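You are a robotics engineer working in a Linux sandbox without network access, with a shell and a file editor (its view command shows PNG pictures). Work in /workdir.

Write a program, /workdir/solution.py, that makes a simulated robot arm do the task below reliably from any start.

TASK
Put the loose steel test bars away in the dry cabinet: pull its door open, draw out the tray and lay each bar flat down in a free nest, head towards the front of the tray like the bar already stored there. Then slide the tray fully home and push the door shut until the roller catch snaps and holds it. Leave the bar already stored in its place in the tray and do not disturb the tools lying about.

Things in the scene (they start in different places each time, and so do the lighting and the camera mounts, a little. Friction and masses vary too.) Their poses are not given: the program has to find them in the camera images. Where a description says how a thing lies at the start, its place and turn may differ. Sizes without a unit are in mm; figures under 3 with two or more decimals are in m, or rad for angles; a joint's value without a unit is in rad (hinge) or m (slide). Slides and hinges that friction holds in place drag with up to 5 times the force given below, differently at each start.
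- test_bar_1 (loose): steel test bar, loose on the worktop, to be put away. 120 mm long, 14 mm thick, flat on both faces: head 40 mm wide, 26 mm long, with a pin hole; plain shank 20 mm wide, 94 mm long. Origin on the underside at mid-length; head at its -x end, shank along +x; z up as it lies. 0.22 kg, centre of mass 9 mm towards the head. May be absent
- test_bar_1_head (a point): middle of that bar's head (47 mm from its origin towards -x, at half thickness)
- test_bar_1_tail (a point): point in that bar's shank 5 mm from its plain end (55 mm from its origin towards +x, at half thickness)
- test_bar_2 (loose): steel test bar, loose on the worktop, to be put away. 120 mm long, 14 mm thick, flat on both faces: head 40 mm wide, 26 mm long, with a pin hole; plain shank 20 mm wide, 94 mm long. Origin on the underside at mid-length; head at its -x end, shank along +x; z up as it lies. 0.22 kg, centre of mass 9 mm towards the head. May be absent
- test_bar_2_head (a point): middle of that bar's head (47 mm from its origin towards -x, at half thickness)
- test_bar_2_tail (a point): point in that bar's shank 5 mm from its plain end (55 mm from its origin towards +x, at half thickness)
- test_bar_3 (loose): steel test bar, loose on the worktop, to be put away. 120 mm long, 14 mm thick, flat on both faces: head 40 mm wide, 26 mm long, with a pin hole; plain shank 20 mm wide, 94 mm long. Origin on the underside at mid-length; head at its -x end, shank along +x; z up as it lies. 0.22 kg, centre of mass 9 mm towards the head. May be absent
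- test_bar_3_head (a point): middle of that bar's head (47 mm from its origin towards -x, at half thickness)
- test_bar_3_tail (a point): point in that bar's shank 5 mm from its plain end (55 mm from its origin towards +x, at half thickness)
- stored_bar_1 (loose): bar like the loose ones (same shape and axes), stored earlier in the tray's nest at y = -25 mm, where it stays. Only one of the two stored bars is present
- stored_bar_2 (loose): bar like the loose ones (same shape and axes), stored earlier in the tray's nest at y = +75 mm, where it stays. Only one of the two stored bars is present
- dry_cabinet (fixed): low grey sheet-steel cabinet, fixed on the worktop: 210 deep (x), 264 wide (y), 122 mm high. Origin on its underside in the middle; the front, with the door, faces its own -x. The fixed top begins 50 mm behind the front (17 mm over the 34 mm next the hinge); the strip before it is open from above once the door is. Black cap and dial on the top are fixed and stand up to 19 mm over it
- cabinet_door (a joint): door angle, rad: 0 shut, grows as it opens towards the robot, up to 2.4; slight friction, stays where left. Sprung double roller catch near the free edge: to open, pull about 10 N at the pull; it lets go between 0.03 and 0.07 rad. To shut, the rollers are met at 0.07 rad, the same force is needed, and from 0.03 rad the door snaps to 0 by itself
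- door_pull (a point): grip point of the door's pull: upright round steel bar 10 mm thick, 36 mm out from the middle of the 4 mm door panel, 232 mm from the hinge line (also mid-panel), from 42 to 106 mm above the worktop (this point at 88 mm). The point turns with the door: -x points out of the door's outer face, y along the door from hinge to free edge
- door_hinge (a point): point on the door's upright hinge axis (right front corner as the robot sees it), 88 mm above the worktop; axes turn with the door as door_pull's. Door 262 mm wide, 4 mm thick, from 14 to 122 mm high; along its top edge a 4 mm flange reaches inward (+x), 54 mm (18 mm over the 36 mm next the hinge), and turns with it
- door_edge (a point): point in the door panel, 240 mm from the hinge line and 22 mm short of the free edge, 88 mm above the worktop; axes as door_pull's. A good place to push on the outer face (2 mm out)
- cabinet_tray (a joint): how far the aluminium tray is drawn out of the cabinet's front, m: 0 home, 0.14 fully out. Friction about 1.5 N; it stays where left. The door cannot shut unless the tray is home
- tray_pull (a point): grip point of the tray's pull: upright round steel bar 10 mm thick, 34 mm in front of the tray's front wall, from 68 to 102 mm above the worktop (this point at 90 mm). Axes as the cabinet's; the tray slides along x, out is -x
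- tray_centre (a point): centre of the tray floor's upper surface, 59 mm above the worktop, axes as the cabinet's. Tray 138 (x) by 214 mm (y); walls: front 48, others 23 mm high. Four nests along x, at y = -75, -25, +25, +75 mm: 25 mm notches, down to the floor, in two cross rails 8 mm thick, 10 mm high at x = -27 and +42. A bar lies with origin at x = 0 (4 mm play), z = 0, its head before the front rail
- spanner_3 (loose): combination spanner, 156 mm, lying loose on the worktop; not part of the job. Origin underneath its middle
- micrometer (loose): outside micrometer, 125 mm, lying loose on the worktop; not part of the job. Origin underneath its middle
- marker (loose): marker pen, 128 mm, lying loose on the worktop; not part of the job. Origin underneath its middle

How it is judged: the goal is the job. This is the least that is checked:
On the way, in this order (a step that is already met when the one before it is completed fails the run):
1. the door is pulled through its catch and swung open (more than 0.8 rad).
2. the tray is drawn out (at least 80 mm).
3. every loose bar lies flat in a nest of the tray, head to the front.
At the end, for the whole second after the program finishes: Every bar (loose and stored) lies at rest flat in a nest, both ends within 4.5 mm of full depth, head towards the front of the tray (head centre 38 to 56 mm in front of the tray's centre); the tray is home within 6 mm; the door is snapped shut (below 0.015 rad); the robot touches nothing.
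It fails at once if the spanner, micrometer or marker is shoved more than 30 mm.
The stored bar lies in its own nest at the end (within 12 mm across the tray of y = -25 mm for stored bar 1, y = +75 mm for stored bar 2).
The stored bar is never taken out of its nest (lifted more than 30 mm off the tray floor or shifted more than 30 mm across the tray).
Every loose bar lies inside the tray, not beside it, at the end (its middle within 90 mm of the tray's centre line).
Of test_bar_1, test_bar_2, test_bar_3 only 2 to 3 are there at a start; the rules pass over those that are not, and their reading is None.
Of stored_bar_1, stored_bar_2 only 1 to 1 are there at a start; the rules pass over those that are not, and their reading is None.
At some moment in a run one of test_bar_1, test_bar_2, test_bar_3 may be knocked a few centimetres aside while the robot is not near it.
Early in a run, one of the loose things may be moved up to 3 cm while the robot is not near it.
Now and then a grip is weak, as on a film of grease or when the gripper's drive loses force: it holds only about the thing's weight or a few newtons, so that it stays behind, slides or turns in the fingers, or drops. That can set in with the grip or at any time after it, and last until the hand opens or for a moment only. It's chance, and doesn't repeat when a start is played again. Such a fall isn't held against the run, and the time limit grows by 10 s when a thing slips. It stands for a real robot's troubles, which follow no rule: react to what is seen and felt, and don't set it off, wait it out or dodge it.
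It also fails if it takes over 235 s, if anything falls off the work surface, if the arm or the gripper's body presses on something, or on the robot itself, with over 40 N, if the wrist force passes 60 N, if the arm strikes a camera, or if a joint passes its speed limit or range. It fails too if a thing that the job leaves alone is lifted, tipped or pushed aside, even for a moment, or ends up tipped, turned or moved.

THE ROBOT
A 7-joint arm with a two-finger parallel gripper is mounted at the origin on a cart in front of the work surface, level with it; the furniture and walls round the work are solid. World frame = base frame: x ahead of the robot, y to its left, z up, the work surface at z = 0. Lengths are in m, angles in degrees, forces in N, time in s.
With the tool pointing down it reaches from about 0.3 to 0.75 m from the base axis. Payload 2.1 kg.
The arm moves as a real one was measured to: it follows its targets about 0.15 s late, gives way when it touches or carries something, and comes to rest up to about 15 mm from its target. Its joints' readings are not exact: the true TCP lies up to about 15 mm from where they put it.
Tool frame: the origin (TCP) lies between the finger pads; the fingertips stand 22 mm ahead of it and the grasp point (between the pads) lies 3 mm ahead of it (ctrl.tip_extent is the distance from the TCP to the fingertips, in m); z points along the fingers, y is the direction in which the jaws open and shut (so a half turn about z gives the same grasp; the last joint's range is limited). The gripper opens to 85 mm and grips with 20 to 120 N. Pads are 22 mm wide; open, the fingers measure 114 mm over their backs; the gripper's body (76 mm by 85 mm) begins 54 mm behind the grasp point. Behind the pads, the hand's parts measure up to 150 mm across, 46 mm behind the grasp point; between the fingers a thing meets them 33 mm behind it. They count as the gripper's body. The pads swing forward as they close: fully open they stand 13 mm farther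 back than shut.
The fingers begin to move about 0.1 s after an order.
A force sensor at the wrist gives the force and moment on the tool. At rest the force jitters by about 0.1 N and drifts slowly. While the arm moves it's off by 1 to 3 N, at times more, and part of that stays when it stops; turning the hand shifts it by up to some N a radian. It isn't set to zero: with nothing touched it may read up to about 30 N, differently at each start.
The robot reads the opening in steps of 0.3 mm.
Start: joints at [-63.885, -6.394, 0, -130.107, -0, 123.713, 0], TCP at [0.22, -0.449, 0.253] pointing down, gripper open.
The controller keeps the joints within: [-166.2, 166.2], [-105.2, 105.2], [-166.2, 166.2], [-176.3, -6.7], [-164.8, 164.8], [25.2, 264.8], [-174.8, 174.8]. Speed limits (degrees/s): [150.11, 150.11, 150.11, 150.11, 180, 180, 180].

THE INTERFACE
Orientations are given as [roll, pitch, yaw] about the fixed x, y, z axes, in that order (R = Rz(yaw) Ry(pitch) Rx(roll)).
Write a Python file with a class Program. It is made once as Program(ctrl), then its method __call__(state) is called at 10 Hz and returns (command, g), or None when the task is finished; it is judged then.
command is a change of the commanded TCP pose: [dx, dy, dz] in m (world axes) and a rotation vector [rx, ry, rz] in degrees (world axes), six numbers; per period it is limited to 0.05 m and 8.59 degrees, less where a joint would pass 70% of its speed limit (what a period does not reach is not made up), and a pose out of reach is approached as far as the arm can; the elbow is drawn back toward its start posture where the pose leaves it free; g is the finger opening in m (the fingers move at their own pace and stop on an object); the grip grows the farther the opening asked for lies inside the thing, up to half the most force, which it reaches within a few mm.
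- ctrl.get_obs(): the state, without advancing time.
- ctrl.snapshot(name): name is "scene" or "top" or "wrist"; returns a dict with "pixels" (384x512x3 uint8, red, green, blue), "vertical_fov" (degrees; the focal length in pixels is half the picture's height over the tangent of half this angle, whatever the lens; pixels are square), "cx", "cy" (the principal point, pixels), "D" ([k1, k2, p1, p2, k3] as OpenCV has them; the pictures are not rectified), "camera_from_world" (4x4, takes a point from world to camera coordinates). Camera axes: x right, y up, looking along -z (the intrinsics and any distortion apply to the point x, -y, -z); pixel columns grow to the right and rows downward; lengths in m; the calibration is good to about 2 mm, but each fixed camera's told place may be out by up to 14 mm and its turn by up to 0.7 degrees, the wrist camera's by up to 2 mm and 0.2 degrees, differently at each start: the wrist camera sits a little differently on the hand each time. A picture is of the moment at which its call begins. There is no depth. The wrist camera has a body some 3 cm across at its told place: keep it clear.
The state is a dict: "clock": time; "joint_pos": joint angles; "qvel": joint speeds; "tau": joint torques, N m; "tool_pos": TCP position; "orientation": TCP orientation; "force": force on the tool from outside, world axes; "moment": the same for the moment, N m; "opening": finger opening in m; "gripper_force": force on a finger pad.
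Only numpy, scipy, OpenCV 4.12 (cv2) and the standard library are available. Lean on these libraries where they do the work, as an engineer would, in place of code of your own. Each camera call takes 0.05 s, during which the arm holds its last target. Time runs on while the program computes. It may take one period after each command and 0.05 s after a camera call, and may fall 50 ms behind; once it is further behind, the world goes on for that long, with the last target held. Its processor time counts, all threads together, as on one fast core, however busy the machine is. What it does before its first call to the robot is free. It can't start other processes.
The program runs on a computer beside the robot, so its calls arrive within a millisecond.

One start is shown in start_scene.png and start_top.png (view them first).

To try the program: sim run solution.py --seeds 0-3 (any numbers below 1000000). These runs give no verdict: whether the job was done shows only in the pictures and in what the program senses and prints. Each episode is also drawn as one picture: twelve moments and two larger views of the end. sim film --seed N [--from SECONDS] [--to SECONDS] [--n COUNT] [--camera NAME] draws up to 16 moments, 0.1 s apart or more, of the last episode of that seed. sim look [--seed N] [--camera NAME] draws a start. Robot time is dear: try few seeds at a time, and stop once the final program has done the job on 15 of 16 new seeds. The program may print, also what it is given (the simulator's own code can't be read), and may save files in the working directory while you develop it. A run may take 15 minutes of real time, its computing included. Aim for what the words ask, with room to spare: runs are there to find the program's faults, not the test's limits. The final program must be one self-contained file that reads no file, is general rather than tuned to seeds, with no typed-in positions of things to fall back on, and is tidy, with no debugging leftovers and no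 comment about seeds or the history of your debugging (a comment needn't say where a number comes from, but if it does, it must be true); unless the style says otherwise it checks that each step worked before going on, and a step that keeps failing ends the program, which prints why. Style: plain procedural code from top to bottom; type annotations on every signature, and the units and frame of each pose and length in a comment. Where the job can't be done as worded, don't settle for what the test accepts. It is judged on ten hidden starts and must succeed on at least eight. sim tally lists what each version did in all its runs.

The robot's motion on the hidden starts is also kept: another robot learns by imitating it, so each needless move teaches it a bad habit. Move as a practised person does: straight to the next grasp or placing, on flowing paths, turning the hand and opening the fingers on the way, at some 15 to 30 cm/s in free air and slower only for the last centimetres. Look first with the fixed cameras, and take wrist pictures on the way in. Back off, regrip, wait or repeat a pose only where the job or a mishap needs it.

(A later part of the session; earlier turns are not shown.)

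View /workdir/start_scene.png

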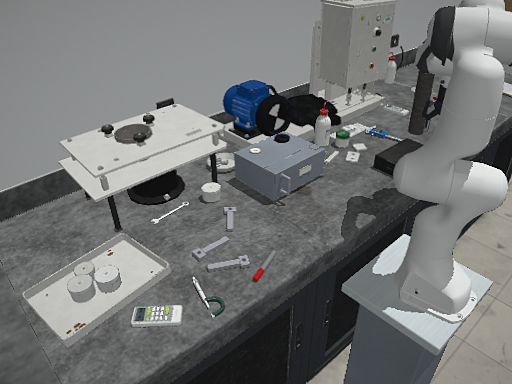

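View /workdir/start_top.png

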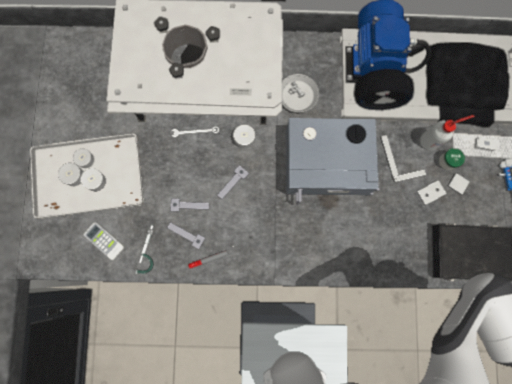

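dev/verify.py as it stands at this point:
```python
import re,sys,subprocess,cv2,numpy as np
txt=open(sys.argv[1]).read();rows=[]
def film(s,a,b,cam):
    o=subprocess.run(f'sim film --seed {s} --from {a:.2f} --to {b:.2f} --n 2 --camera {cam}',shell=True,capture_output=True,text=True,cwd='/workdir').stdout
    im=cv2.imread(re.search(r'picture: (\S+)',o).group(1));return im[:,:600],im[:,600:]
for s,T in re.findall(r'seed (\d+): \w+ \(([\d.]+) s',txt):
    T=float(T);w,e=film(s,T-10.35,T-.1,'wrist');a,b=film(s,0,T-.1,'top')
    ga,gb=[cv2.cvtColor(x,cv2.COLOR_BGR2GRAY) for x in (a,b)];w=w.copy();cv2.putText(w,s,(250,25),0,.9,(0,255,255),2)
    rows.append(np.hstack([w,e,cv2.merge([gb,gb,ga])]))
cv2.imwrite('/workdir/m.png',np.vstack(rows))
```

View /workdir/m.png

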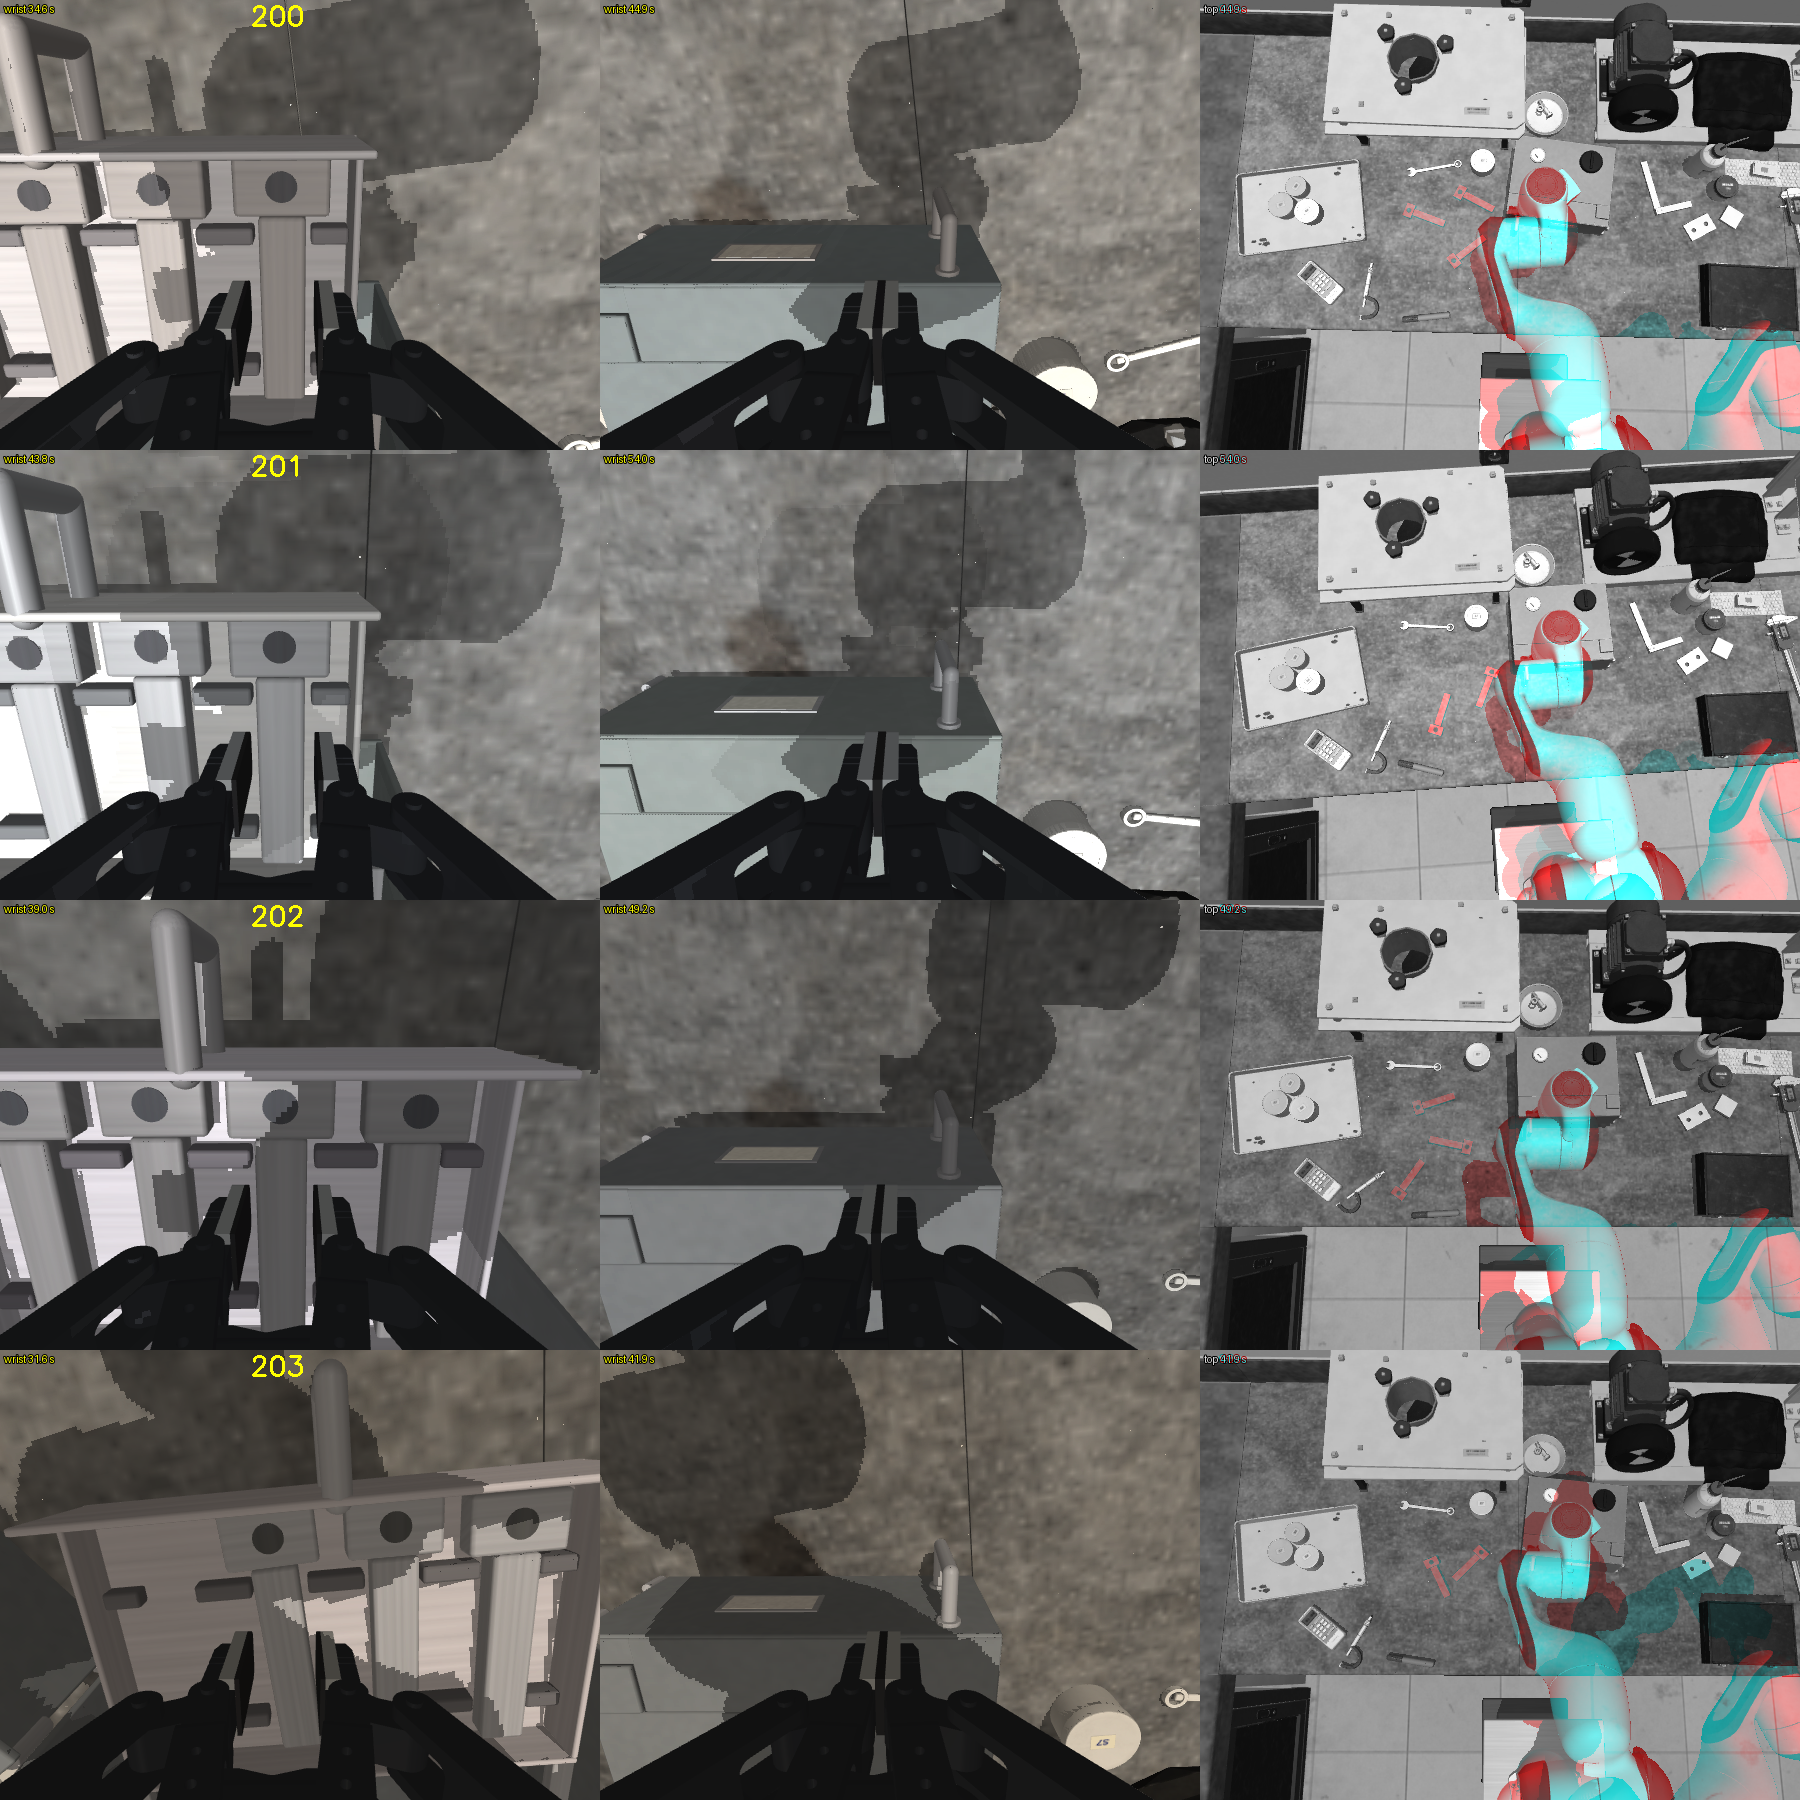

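```bash
cd /workdir && sim run solution.py --seeds 204-207 | tee dev/v2.txt | grep -v -e drawn -e printed && python3 dev/verify.py dev/v2.txt
```

View /workdir/m.png

```text
seed 204: ran (49.87 s, 0.22 s of it while the program computed)
  peaks (forces smoothed over 0.04 s; joint_speed as a share of its limit): {'wrist_N': 26.46, 'joint_speed': 0.59}
    a bar lies too near the tray: moving it aside
    done: 4 bars in the tray, tray home, door shut
seed 205: ran (46.7 s, 0.05 s of it while the program computed)
  peaks (forces smoothed over 0.04 s; joint_speed as a share of its limit): {'wrist_N': 24.07, 'joint_speed': 0.59}
    done: 4 bars in the tray, tray home, door shut
seed 206: ran (47.1 s, 0.2 s of it while the program computed)
  peaks (forces smoothed over 0.04 s; joint_speed as a share of its limit): {'wrist_N': 25.25, 'joint_speed': 0.6}
    done: 4 bars in the tray, tray home, door shut
seed 207: ran (38.03 s, 0.12 s of it while the program computed)
  peaks (forces smoothed over 0.04 s; joint_speed as a share of its limit): {'wrist_N': 25.45, 'joint_speed': 0.59}
    done: 3 bars in the tray, tray home, door shut
4 run
```

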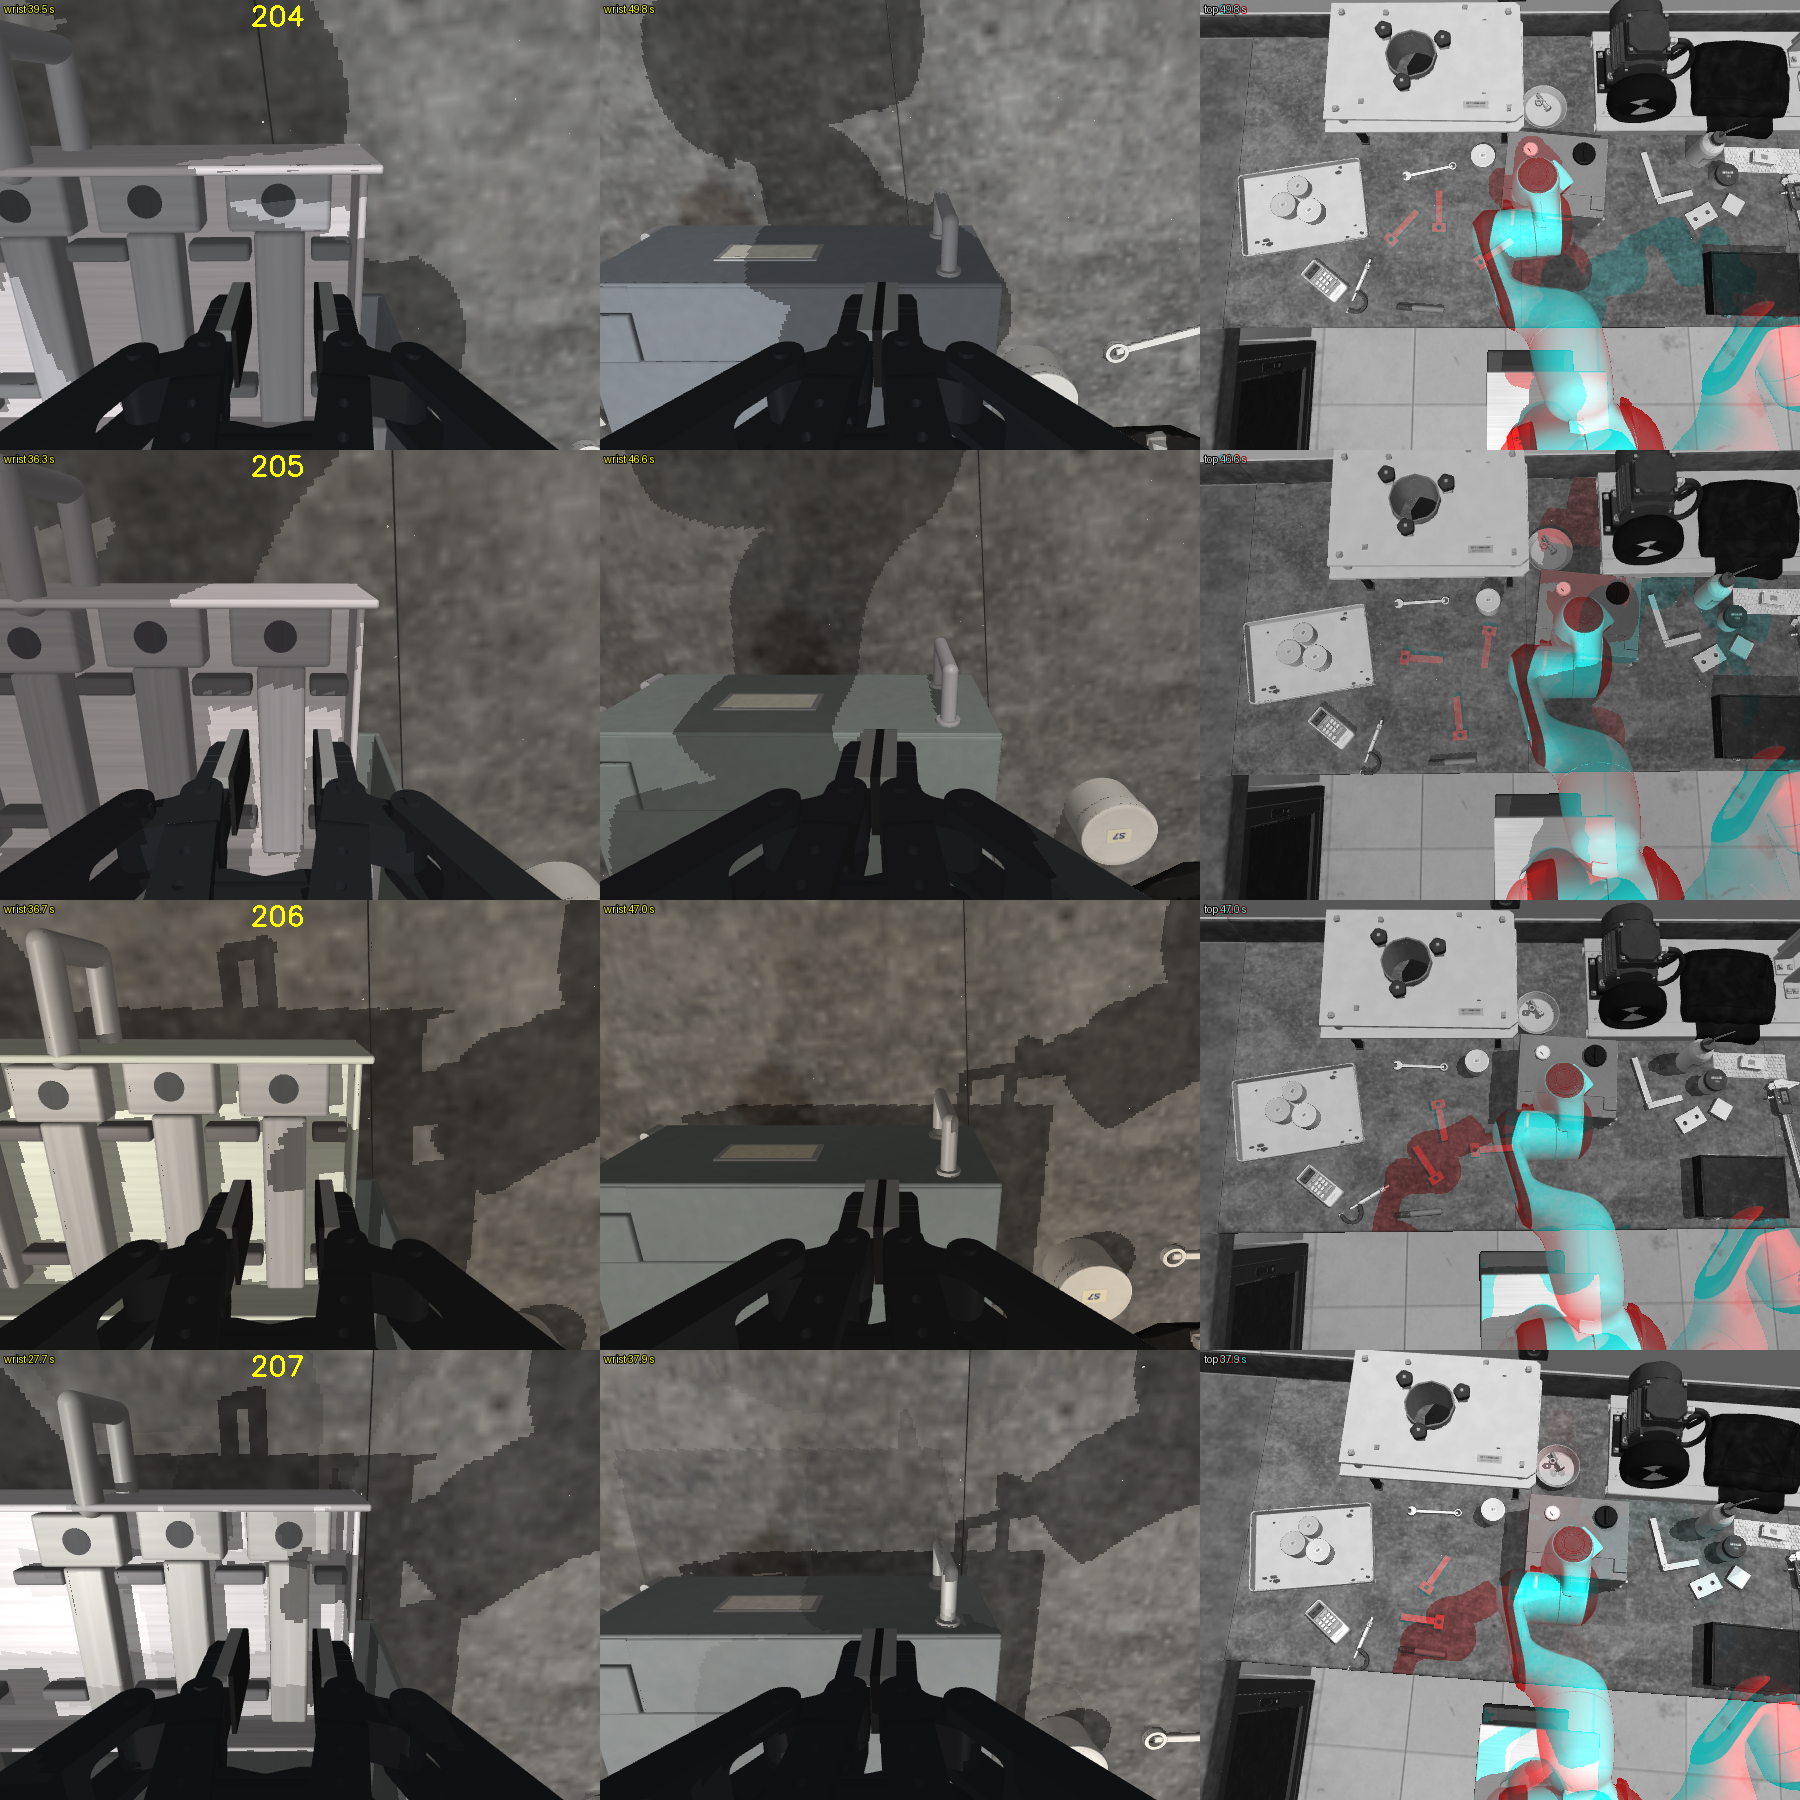

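```bash
cd /workdir && sim run solution.py --seeds 208-211 | tee dev/v3.txt | grep -v -e drawn -e printed && python3 dev/verify.py dev/v3.txt
```

View /workdir/m.png

```text
seed 208: ran (54.43 s, 0.28 s of it while the program computed)
  peaks (forces smoothed over 0.04 s; joint_speed as a share of its limit): {'wrist_N': 24.7, 'joint_speed': 0.59}
    a bar went astray
    done: 4 bars in the tray, tray home, door shut
seed 209: ran (47.87 s, 0.22 s of it while the program computed)
  peaks (forces smoothed over 0.04 s; joint_speed as a share of its limit): {'wrist_N': 25.9, 'joint_speed': 0.59}
    done: 4 bars in the tray, tray home, door shut
seed 210: ran (41.55 s, 0.25 s of it while the program computed)
  peaks (forces smoothed over 0.04 s; joint_speed as a share of its limit): {'wrist_N': 25.48, 'joint_speed': 0.59}
    a bar went astray
    done: 3 bars in the tray, tray home, door shut
seed 211: ran (39.39 s, 0.19 s of it while the program computed)
  peaks (forces smoothed over 0.04 s; joint_speed as a share of its limit): {'wrist_N': 26.21, 'joint_speed': 0.58}
    done: 3 bars in the tray, tray home, door shut
4 run
```

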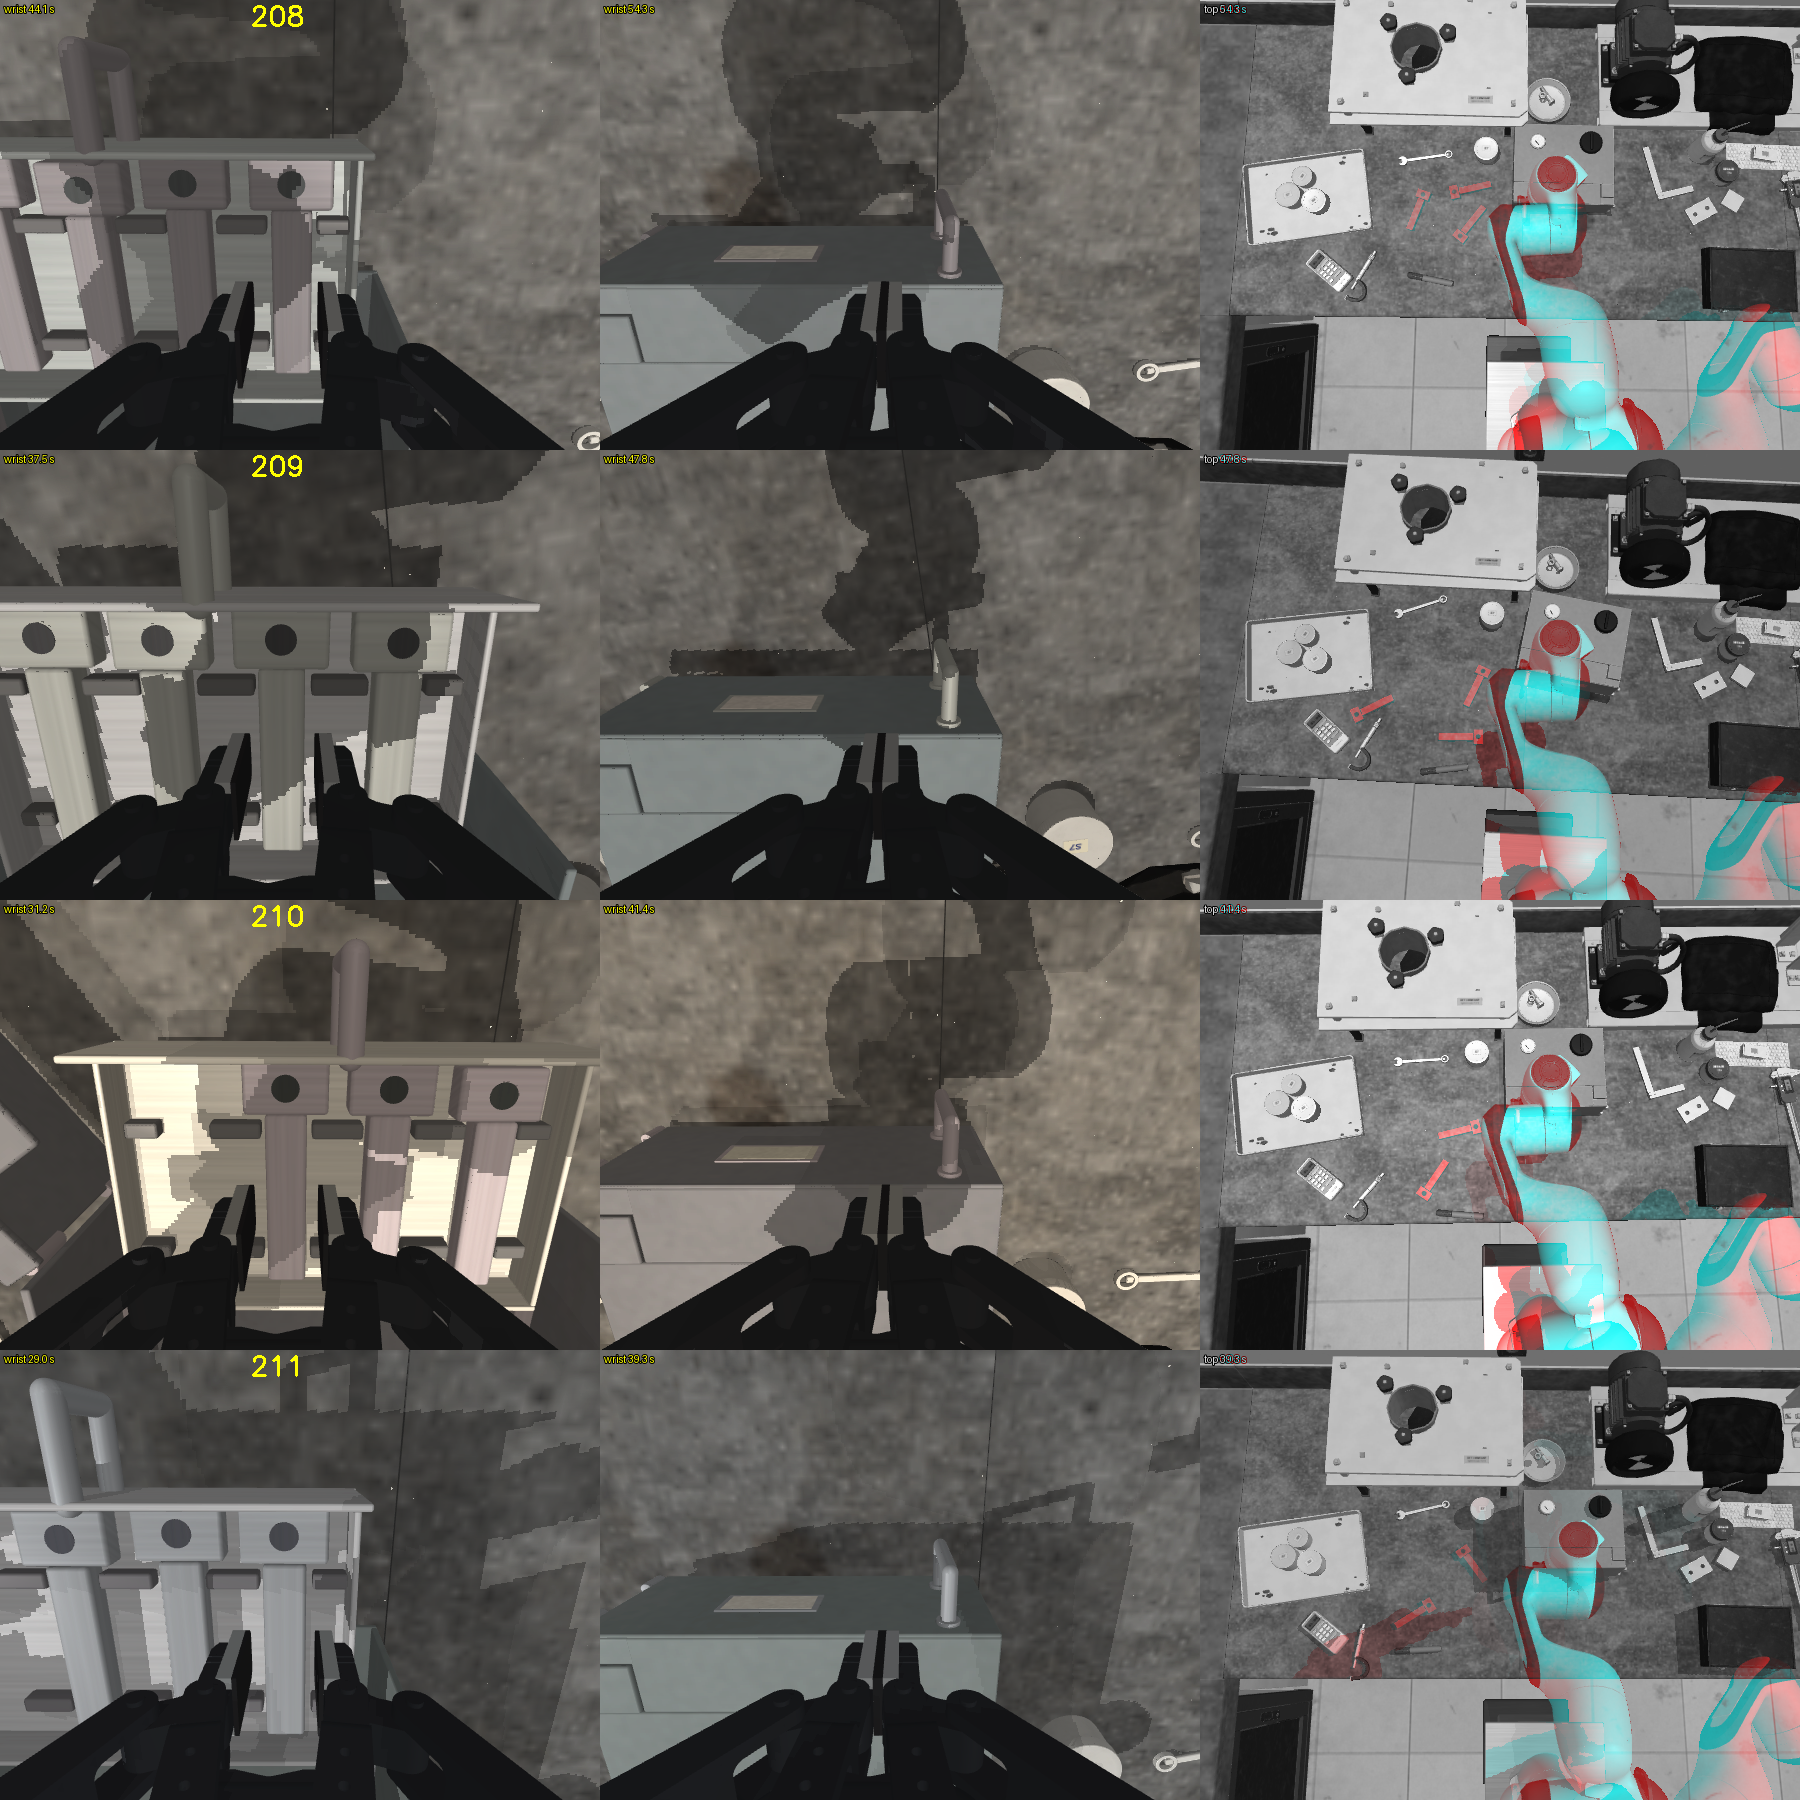

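```bash
cd /workdir && sim run solution.py --seeds 212-215 | tee dev/v4.txt | grep -v -e drawn -e printed && python3 dev/verify.py dev/v4.txt
```

View /workdir/m.png

```text
seed 212: ran (47.28 s, 0.23 s of it while the program computed)
  peaks (forces smoothed over 0.04 s; joint_speed as a share of its limit): {'wrist_N': 24.81, 'joint_speed': 0.58}
    done: 4 bars in the tray, tray home, door shut
seed 213: ran (47.38 s, 0.23 s of it while the program computed)
  peaks (forces smoothed over 0.04 s; joint_speed as a share of its limit): {'wrist_N': 26.31, 'joint_speed': 0.59}
    done: 4 bars in the tray, tray home, door shut
seed 214: ran (44.63 s, 0.28 s of it while the program computed)
  peaks (forces smoothed over 0.04 s; joint_speed as a share of its limit): {'wrist_N': 25.7, 'joint_speed': 0.59}
    done: 4 bars in the tray, tray home, door shut
seed 215: ran (49.23 s, 0.17 s of it while the program computed)
  peaks (forces smoothed over 0.04 s; joint_speed as a share of its limit): {'wrist_N': 23.82, 'joint_speed': 0.58}
    done: 4 bars in the tray, tray home, door shut
4 run
```

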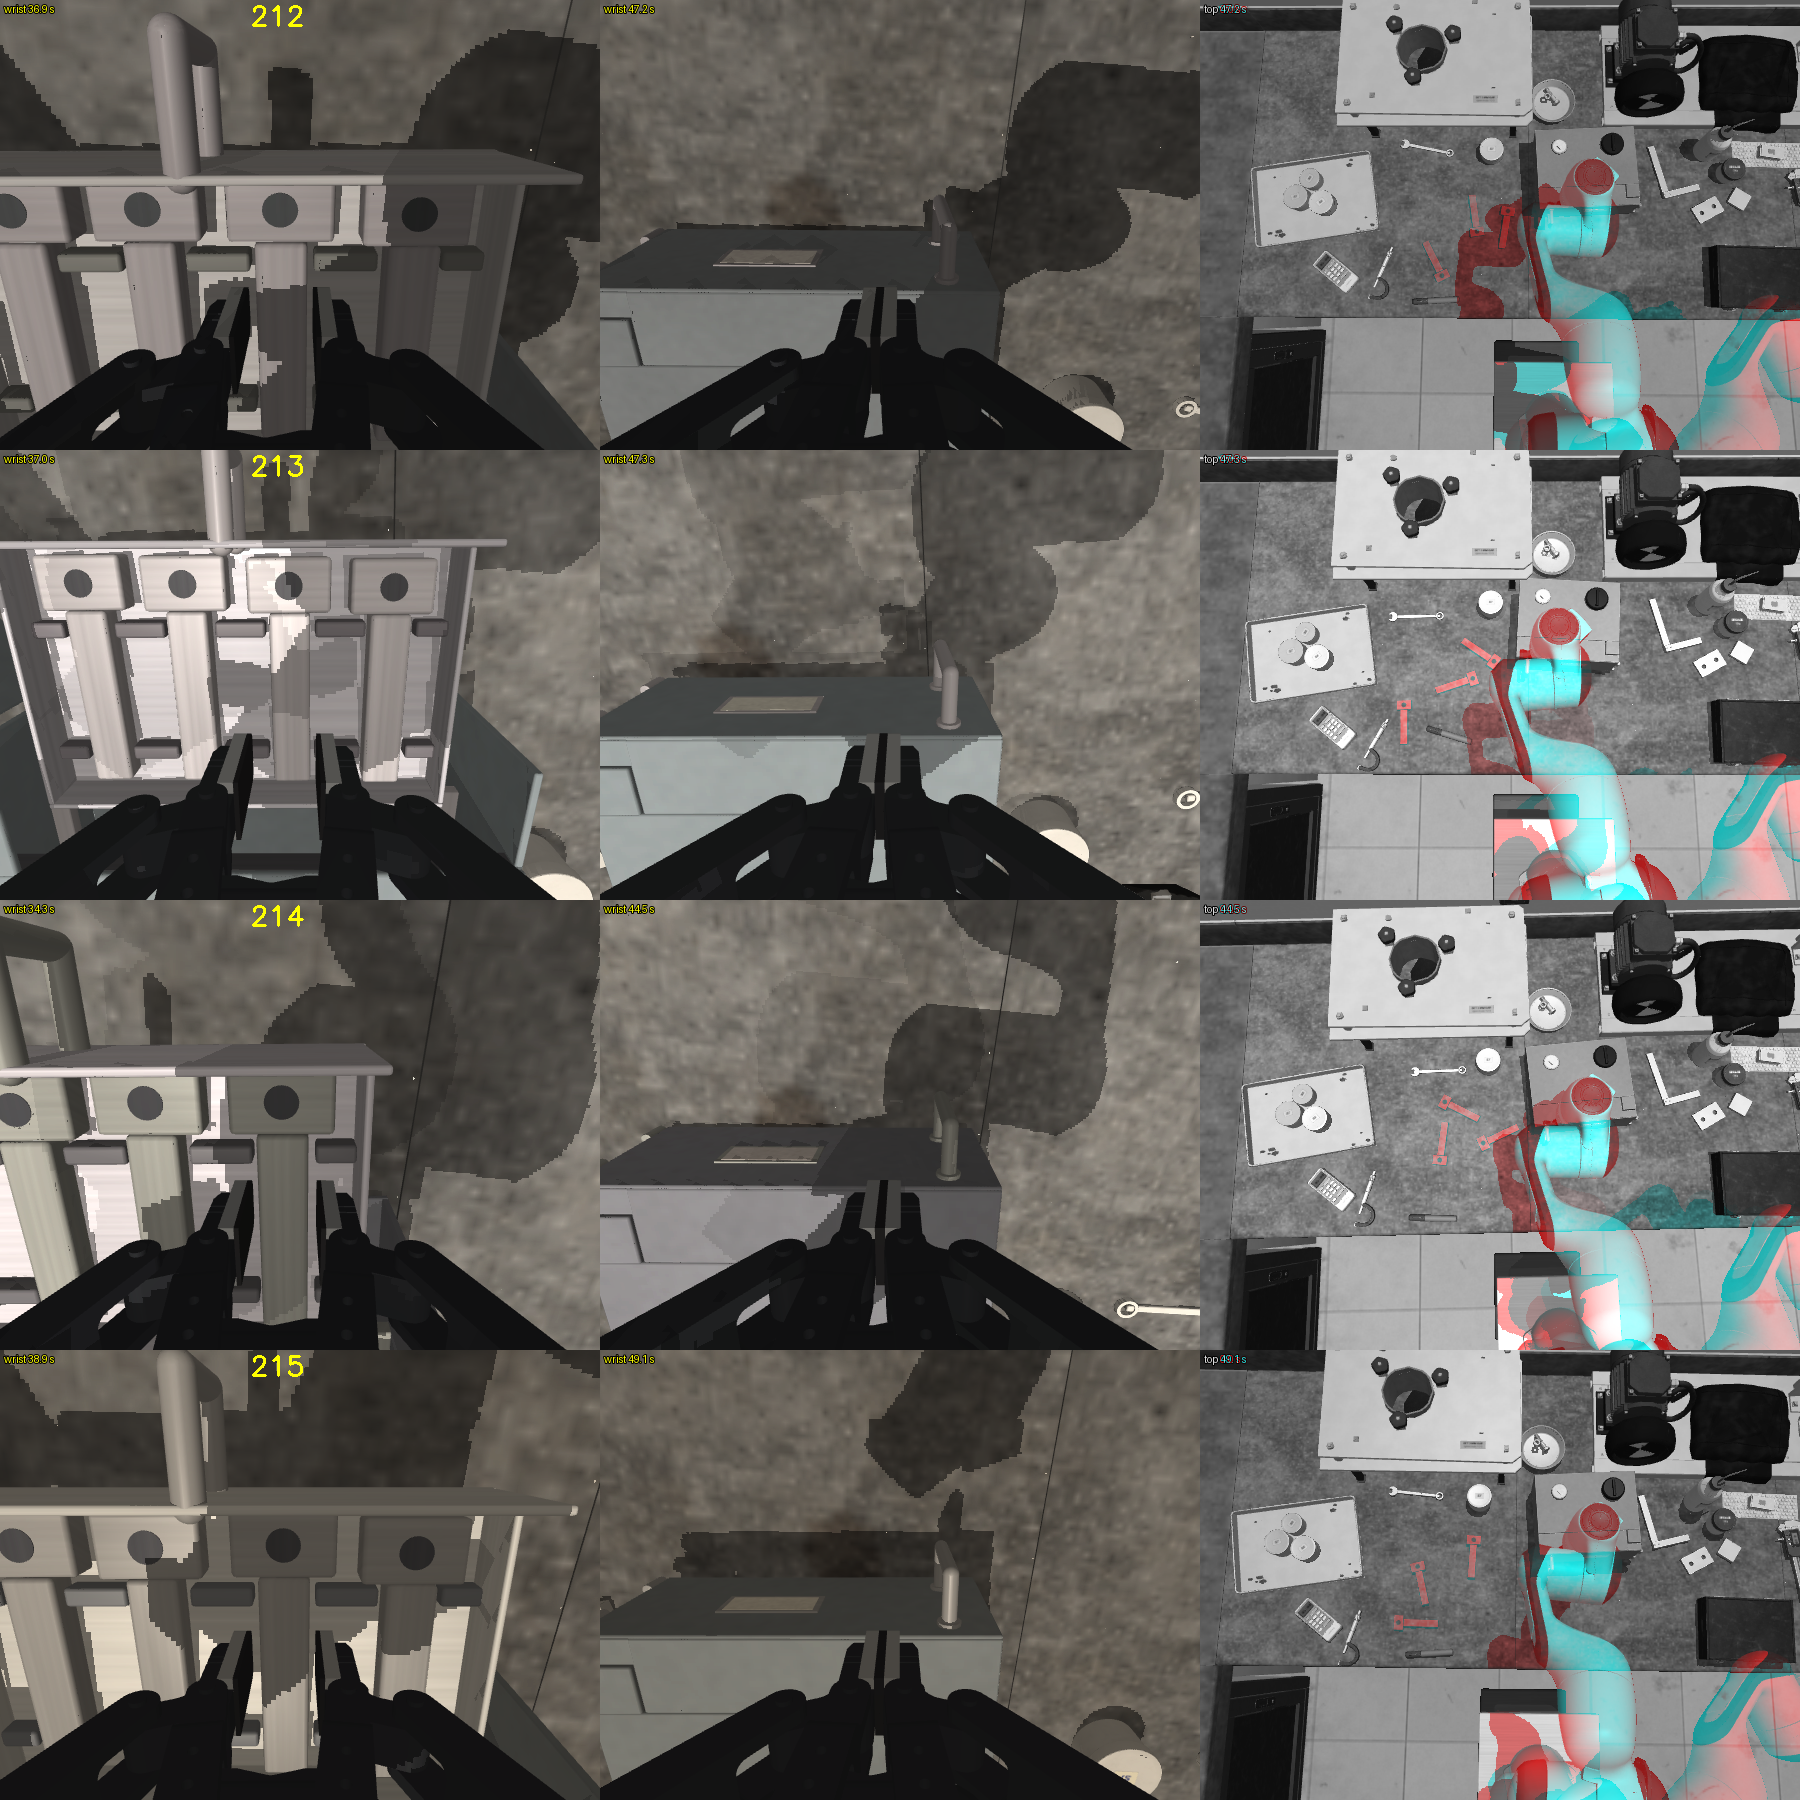

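```bash
cd /workdir && sim tally | tail -30; md5sum solution.py; python3 - <<'E'
import re,subprocess,cv2,numpy as np
rows=[]
for s,a,b in ((202,14,39),(208,14,44),(210,14,31)):
    o=subprocess.run(f'sim film --seed {s} --from {a} --to {b} --n 16 --camera wrist',shell=True,capture_output=True,text=True).stdout
    im=cv2.imread(re.search(r'picture: (\S+)',o).group(1));h=im.shape[0]//2
    im=np.hstack([im[:h],im[h:2*h]]);cv2.putText(im,str(s),(130,25),0,.9,(0,255,255),2);rows.append(im)
cv2.imwrite('m.png',np.vstack(rows))
E
```

View /workdir/m.png

```text
versions 1-9: 25 runs
version 10, dev/logged.py: 1 runs, on seeds 4; peak wrist force 24 N, highest fall 49 mm, largest shift of a thing to be left alone 0 mm
version 11, dev/logged.py: 1 runs, on seeds 5; peak wrist force 15 N, highest fall 43 mm, largest shift of a thing to be left alone 0 mm
version 12, dev/logged.py: 1 runs, on seeds 5; peak wrist force 25 N, highest fall 50 mm, largest shift of a thing to be left alone 0 mm
version 13, dev/logged.py: 4 runs, on seeds 20-23; peak wrist force 27 N, highest fall 1 mm, largest shift of a thing to be left alone 0 mm
version 14, dev/logged.py: 2 runs, on seeds 21-22; peak wrist force 27 N, highest fall 0 mm, largest shift of a thing to be left alone 0 mm
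version 15, dev/logged.py: 4 runs, on seeds 24-27; peak wrist force 26 N, highest fall 1 mm, largest shift of a thing to be left alone 0 mm
version 16, dev/logged.py: 2 runs, on seeds 26,28; peak wrist force 25 N, highest fall 1 mm, largest shift of a thing to be left alone 0 mm
version 17, dev/logged.py: 8 runs, on seeds 100-107; peak wrist force 26 N, highest fall 14 mm, largest shift of a thing to be left alone 0 mm
version 18, dev/logged.py: 1 runs, on seeds 104; peak wrist force 25 N, highest fall 0 mm, largest shift of a thing to be left alone 0 mm
version 19, dev/logged.py: 1 runs, on seeds 6; peak wrist force 28 N, highest fall 82 mm, largest shift of a thing to be left alone 0 mm
version 20, dev/logged.py: 1 runs, on seeds 6; peak wrist force 24 N, highest fall 78 mm, largest shift of a thing to be left alone 0 mm
version 21, solution.py as it stands: 16 runs, on seeds 200-215; peak wrist force 26 N, highest fall 2 mm, largest shift of a thing to be left alone 0 mm
fb3a26e8be8f60cfdb48bb35ad42fdc0  solution.py
```

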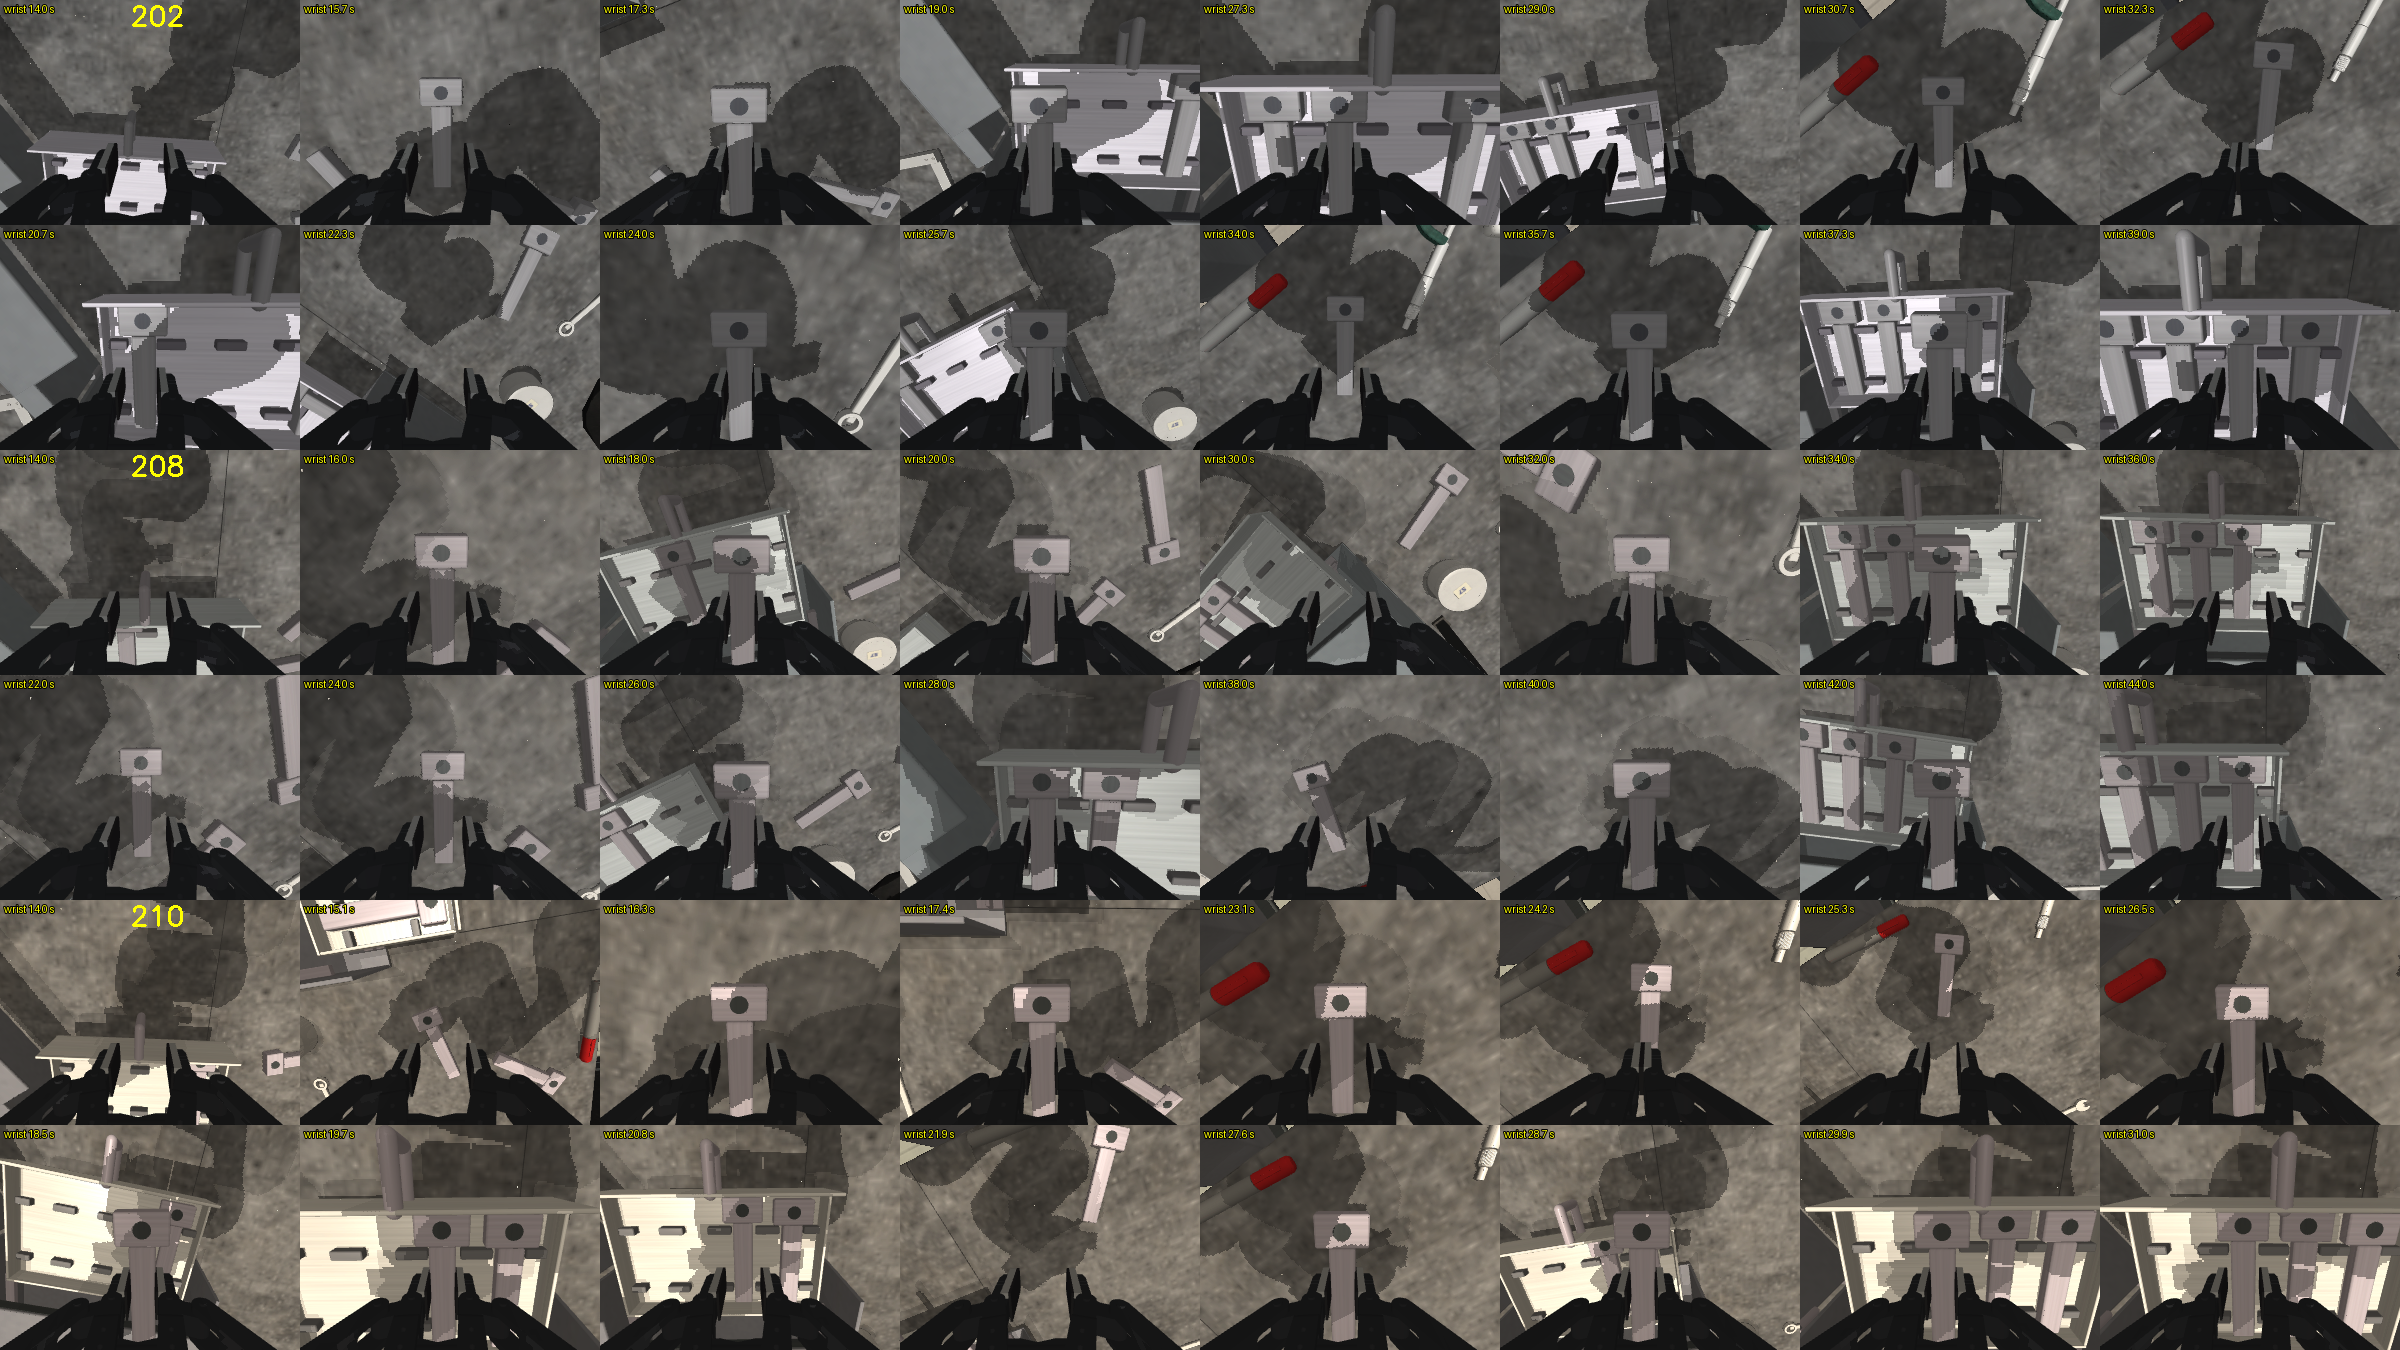

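```bash
cd /workdir && md5sum solution.py && python3 -c "import ast;ast.parse(open('solution.py').read());print('parses')" && grep -nE '^(import|from) ' solution.py; grep -niE 'seed|debug|open\(' solution.py; sim tally | tail -60
```

```text
fb3a26e8be8f60cfdb48bb35ad42fdc0  solution.py
parses
16:from __future__ import annotations
18:from dataclasses import dataclass, field
19:from typing import Any, Callable, Generator, NamedTuple
21:import cv2
22:import numpy as np
23:from scipy.spatial.transform import Rotation
896:def swing_open(arm: Arm, bench: Bench) -> Moves:
928:                yield from swing_open(arm, bench)
versions 1-9: 25 runs
version 10, dev/logged.py: 1 runs, on seeds 4; peak wrist force 24 N, highest fall 49 mm, largest shift of a thing to be left alone 0 mm
version 11, dev/logged.py: 1 runs, on seeds 5; peak wrist force 15 N, highest fall 43 mm, largest shift of a thing to be left alone 0 mm
version 12, dev/logged.py: 1 runs, on seeds 5; peak wrist force 25 N, highest fall 50 mm, largest shift of a thing to be left alone 0 mm
version 13, dev/logged.py: 4 runs, on seeds 20-23; peak wrist force 27 N, highest fall 1 mm, largest shift of a thing to be left alone 0 mm
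version 14, dev/logged.py: 2 runs, on seeds 21-22; peak wrist force 27 N, highest fall 0 mm, largest shift of a thing to be left alone 0 mm
version 15, dev/logged.py: 4 runs, on seeds 24-27; peak wrist force 26 N, highest fall 1 mm, largest shift of a thing to be left alone 0 mm
version 16, dev/logged.py: 2 runs, on seeds 26,28; peak wrist force 25 N, highest fall 1 mm, largest shift of a thing to be left alone 0 mm
version 17, dev/logged.py: 8 runs, on seeds 100-107; peak wrist force 26 N, highest fall 14 mm, largest shift of a thing to be left alone 0 mm
version 18, dev/logged.py: 1 runs, on seeds 104; peak wrist force 25 N, highest fall 0 mm, largest shift of a thing to be left alone 0 mm
version 19, dev/logged.py: 1 runs, on seeds 6; peak wrist force 28 N, highest fall 82 mm, largest shift of a thing to be left alone 0 mm
version 20, dev/logged.py: 1 runs, on seeds 6; peak wrist force 24 N, highest fall 78 mm, largest shift of a thing to be left alone 0 mm
version 21, solution.py as it stands: 16 runs, on seeds 200-215; peak wrist force 26 N, highest fall 2 mm, largest shift of a thing to be left alone 0 mm
```

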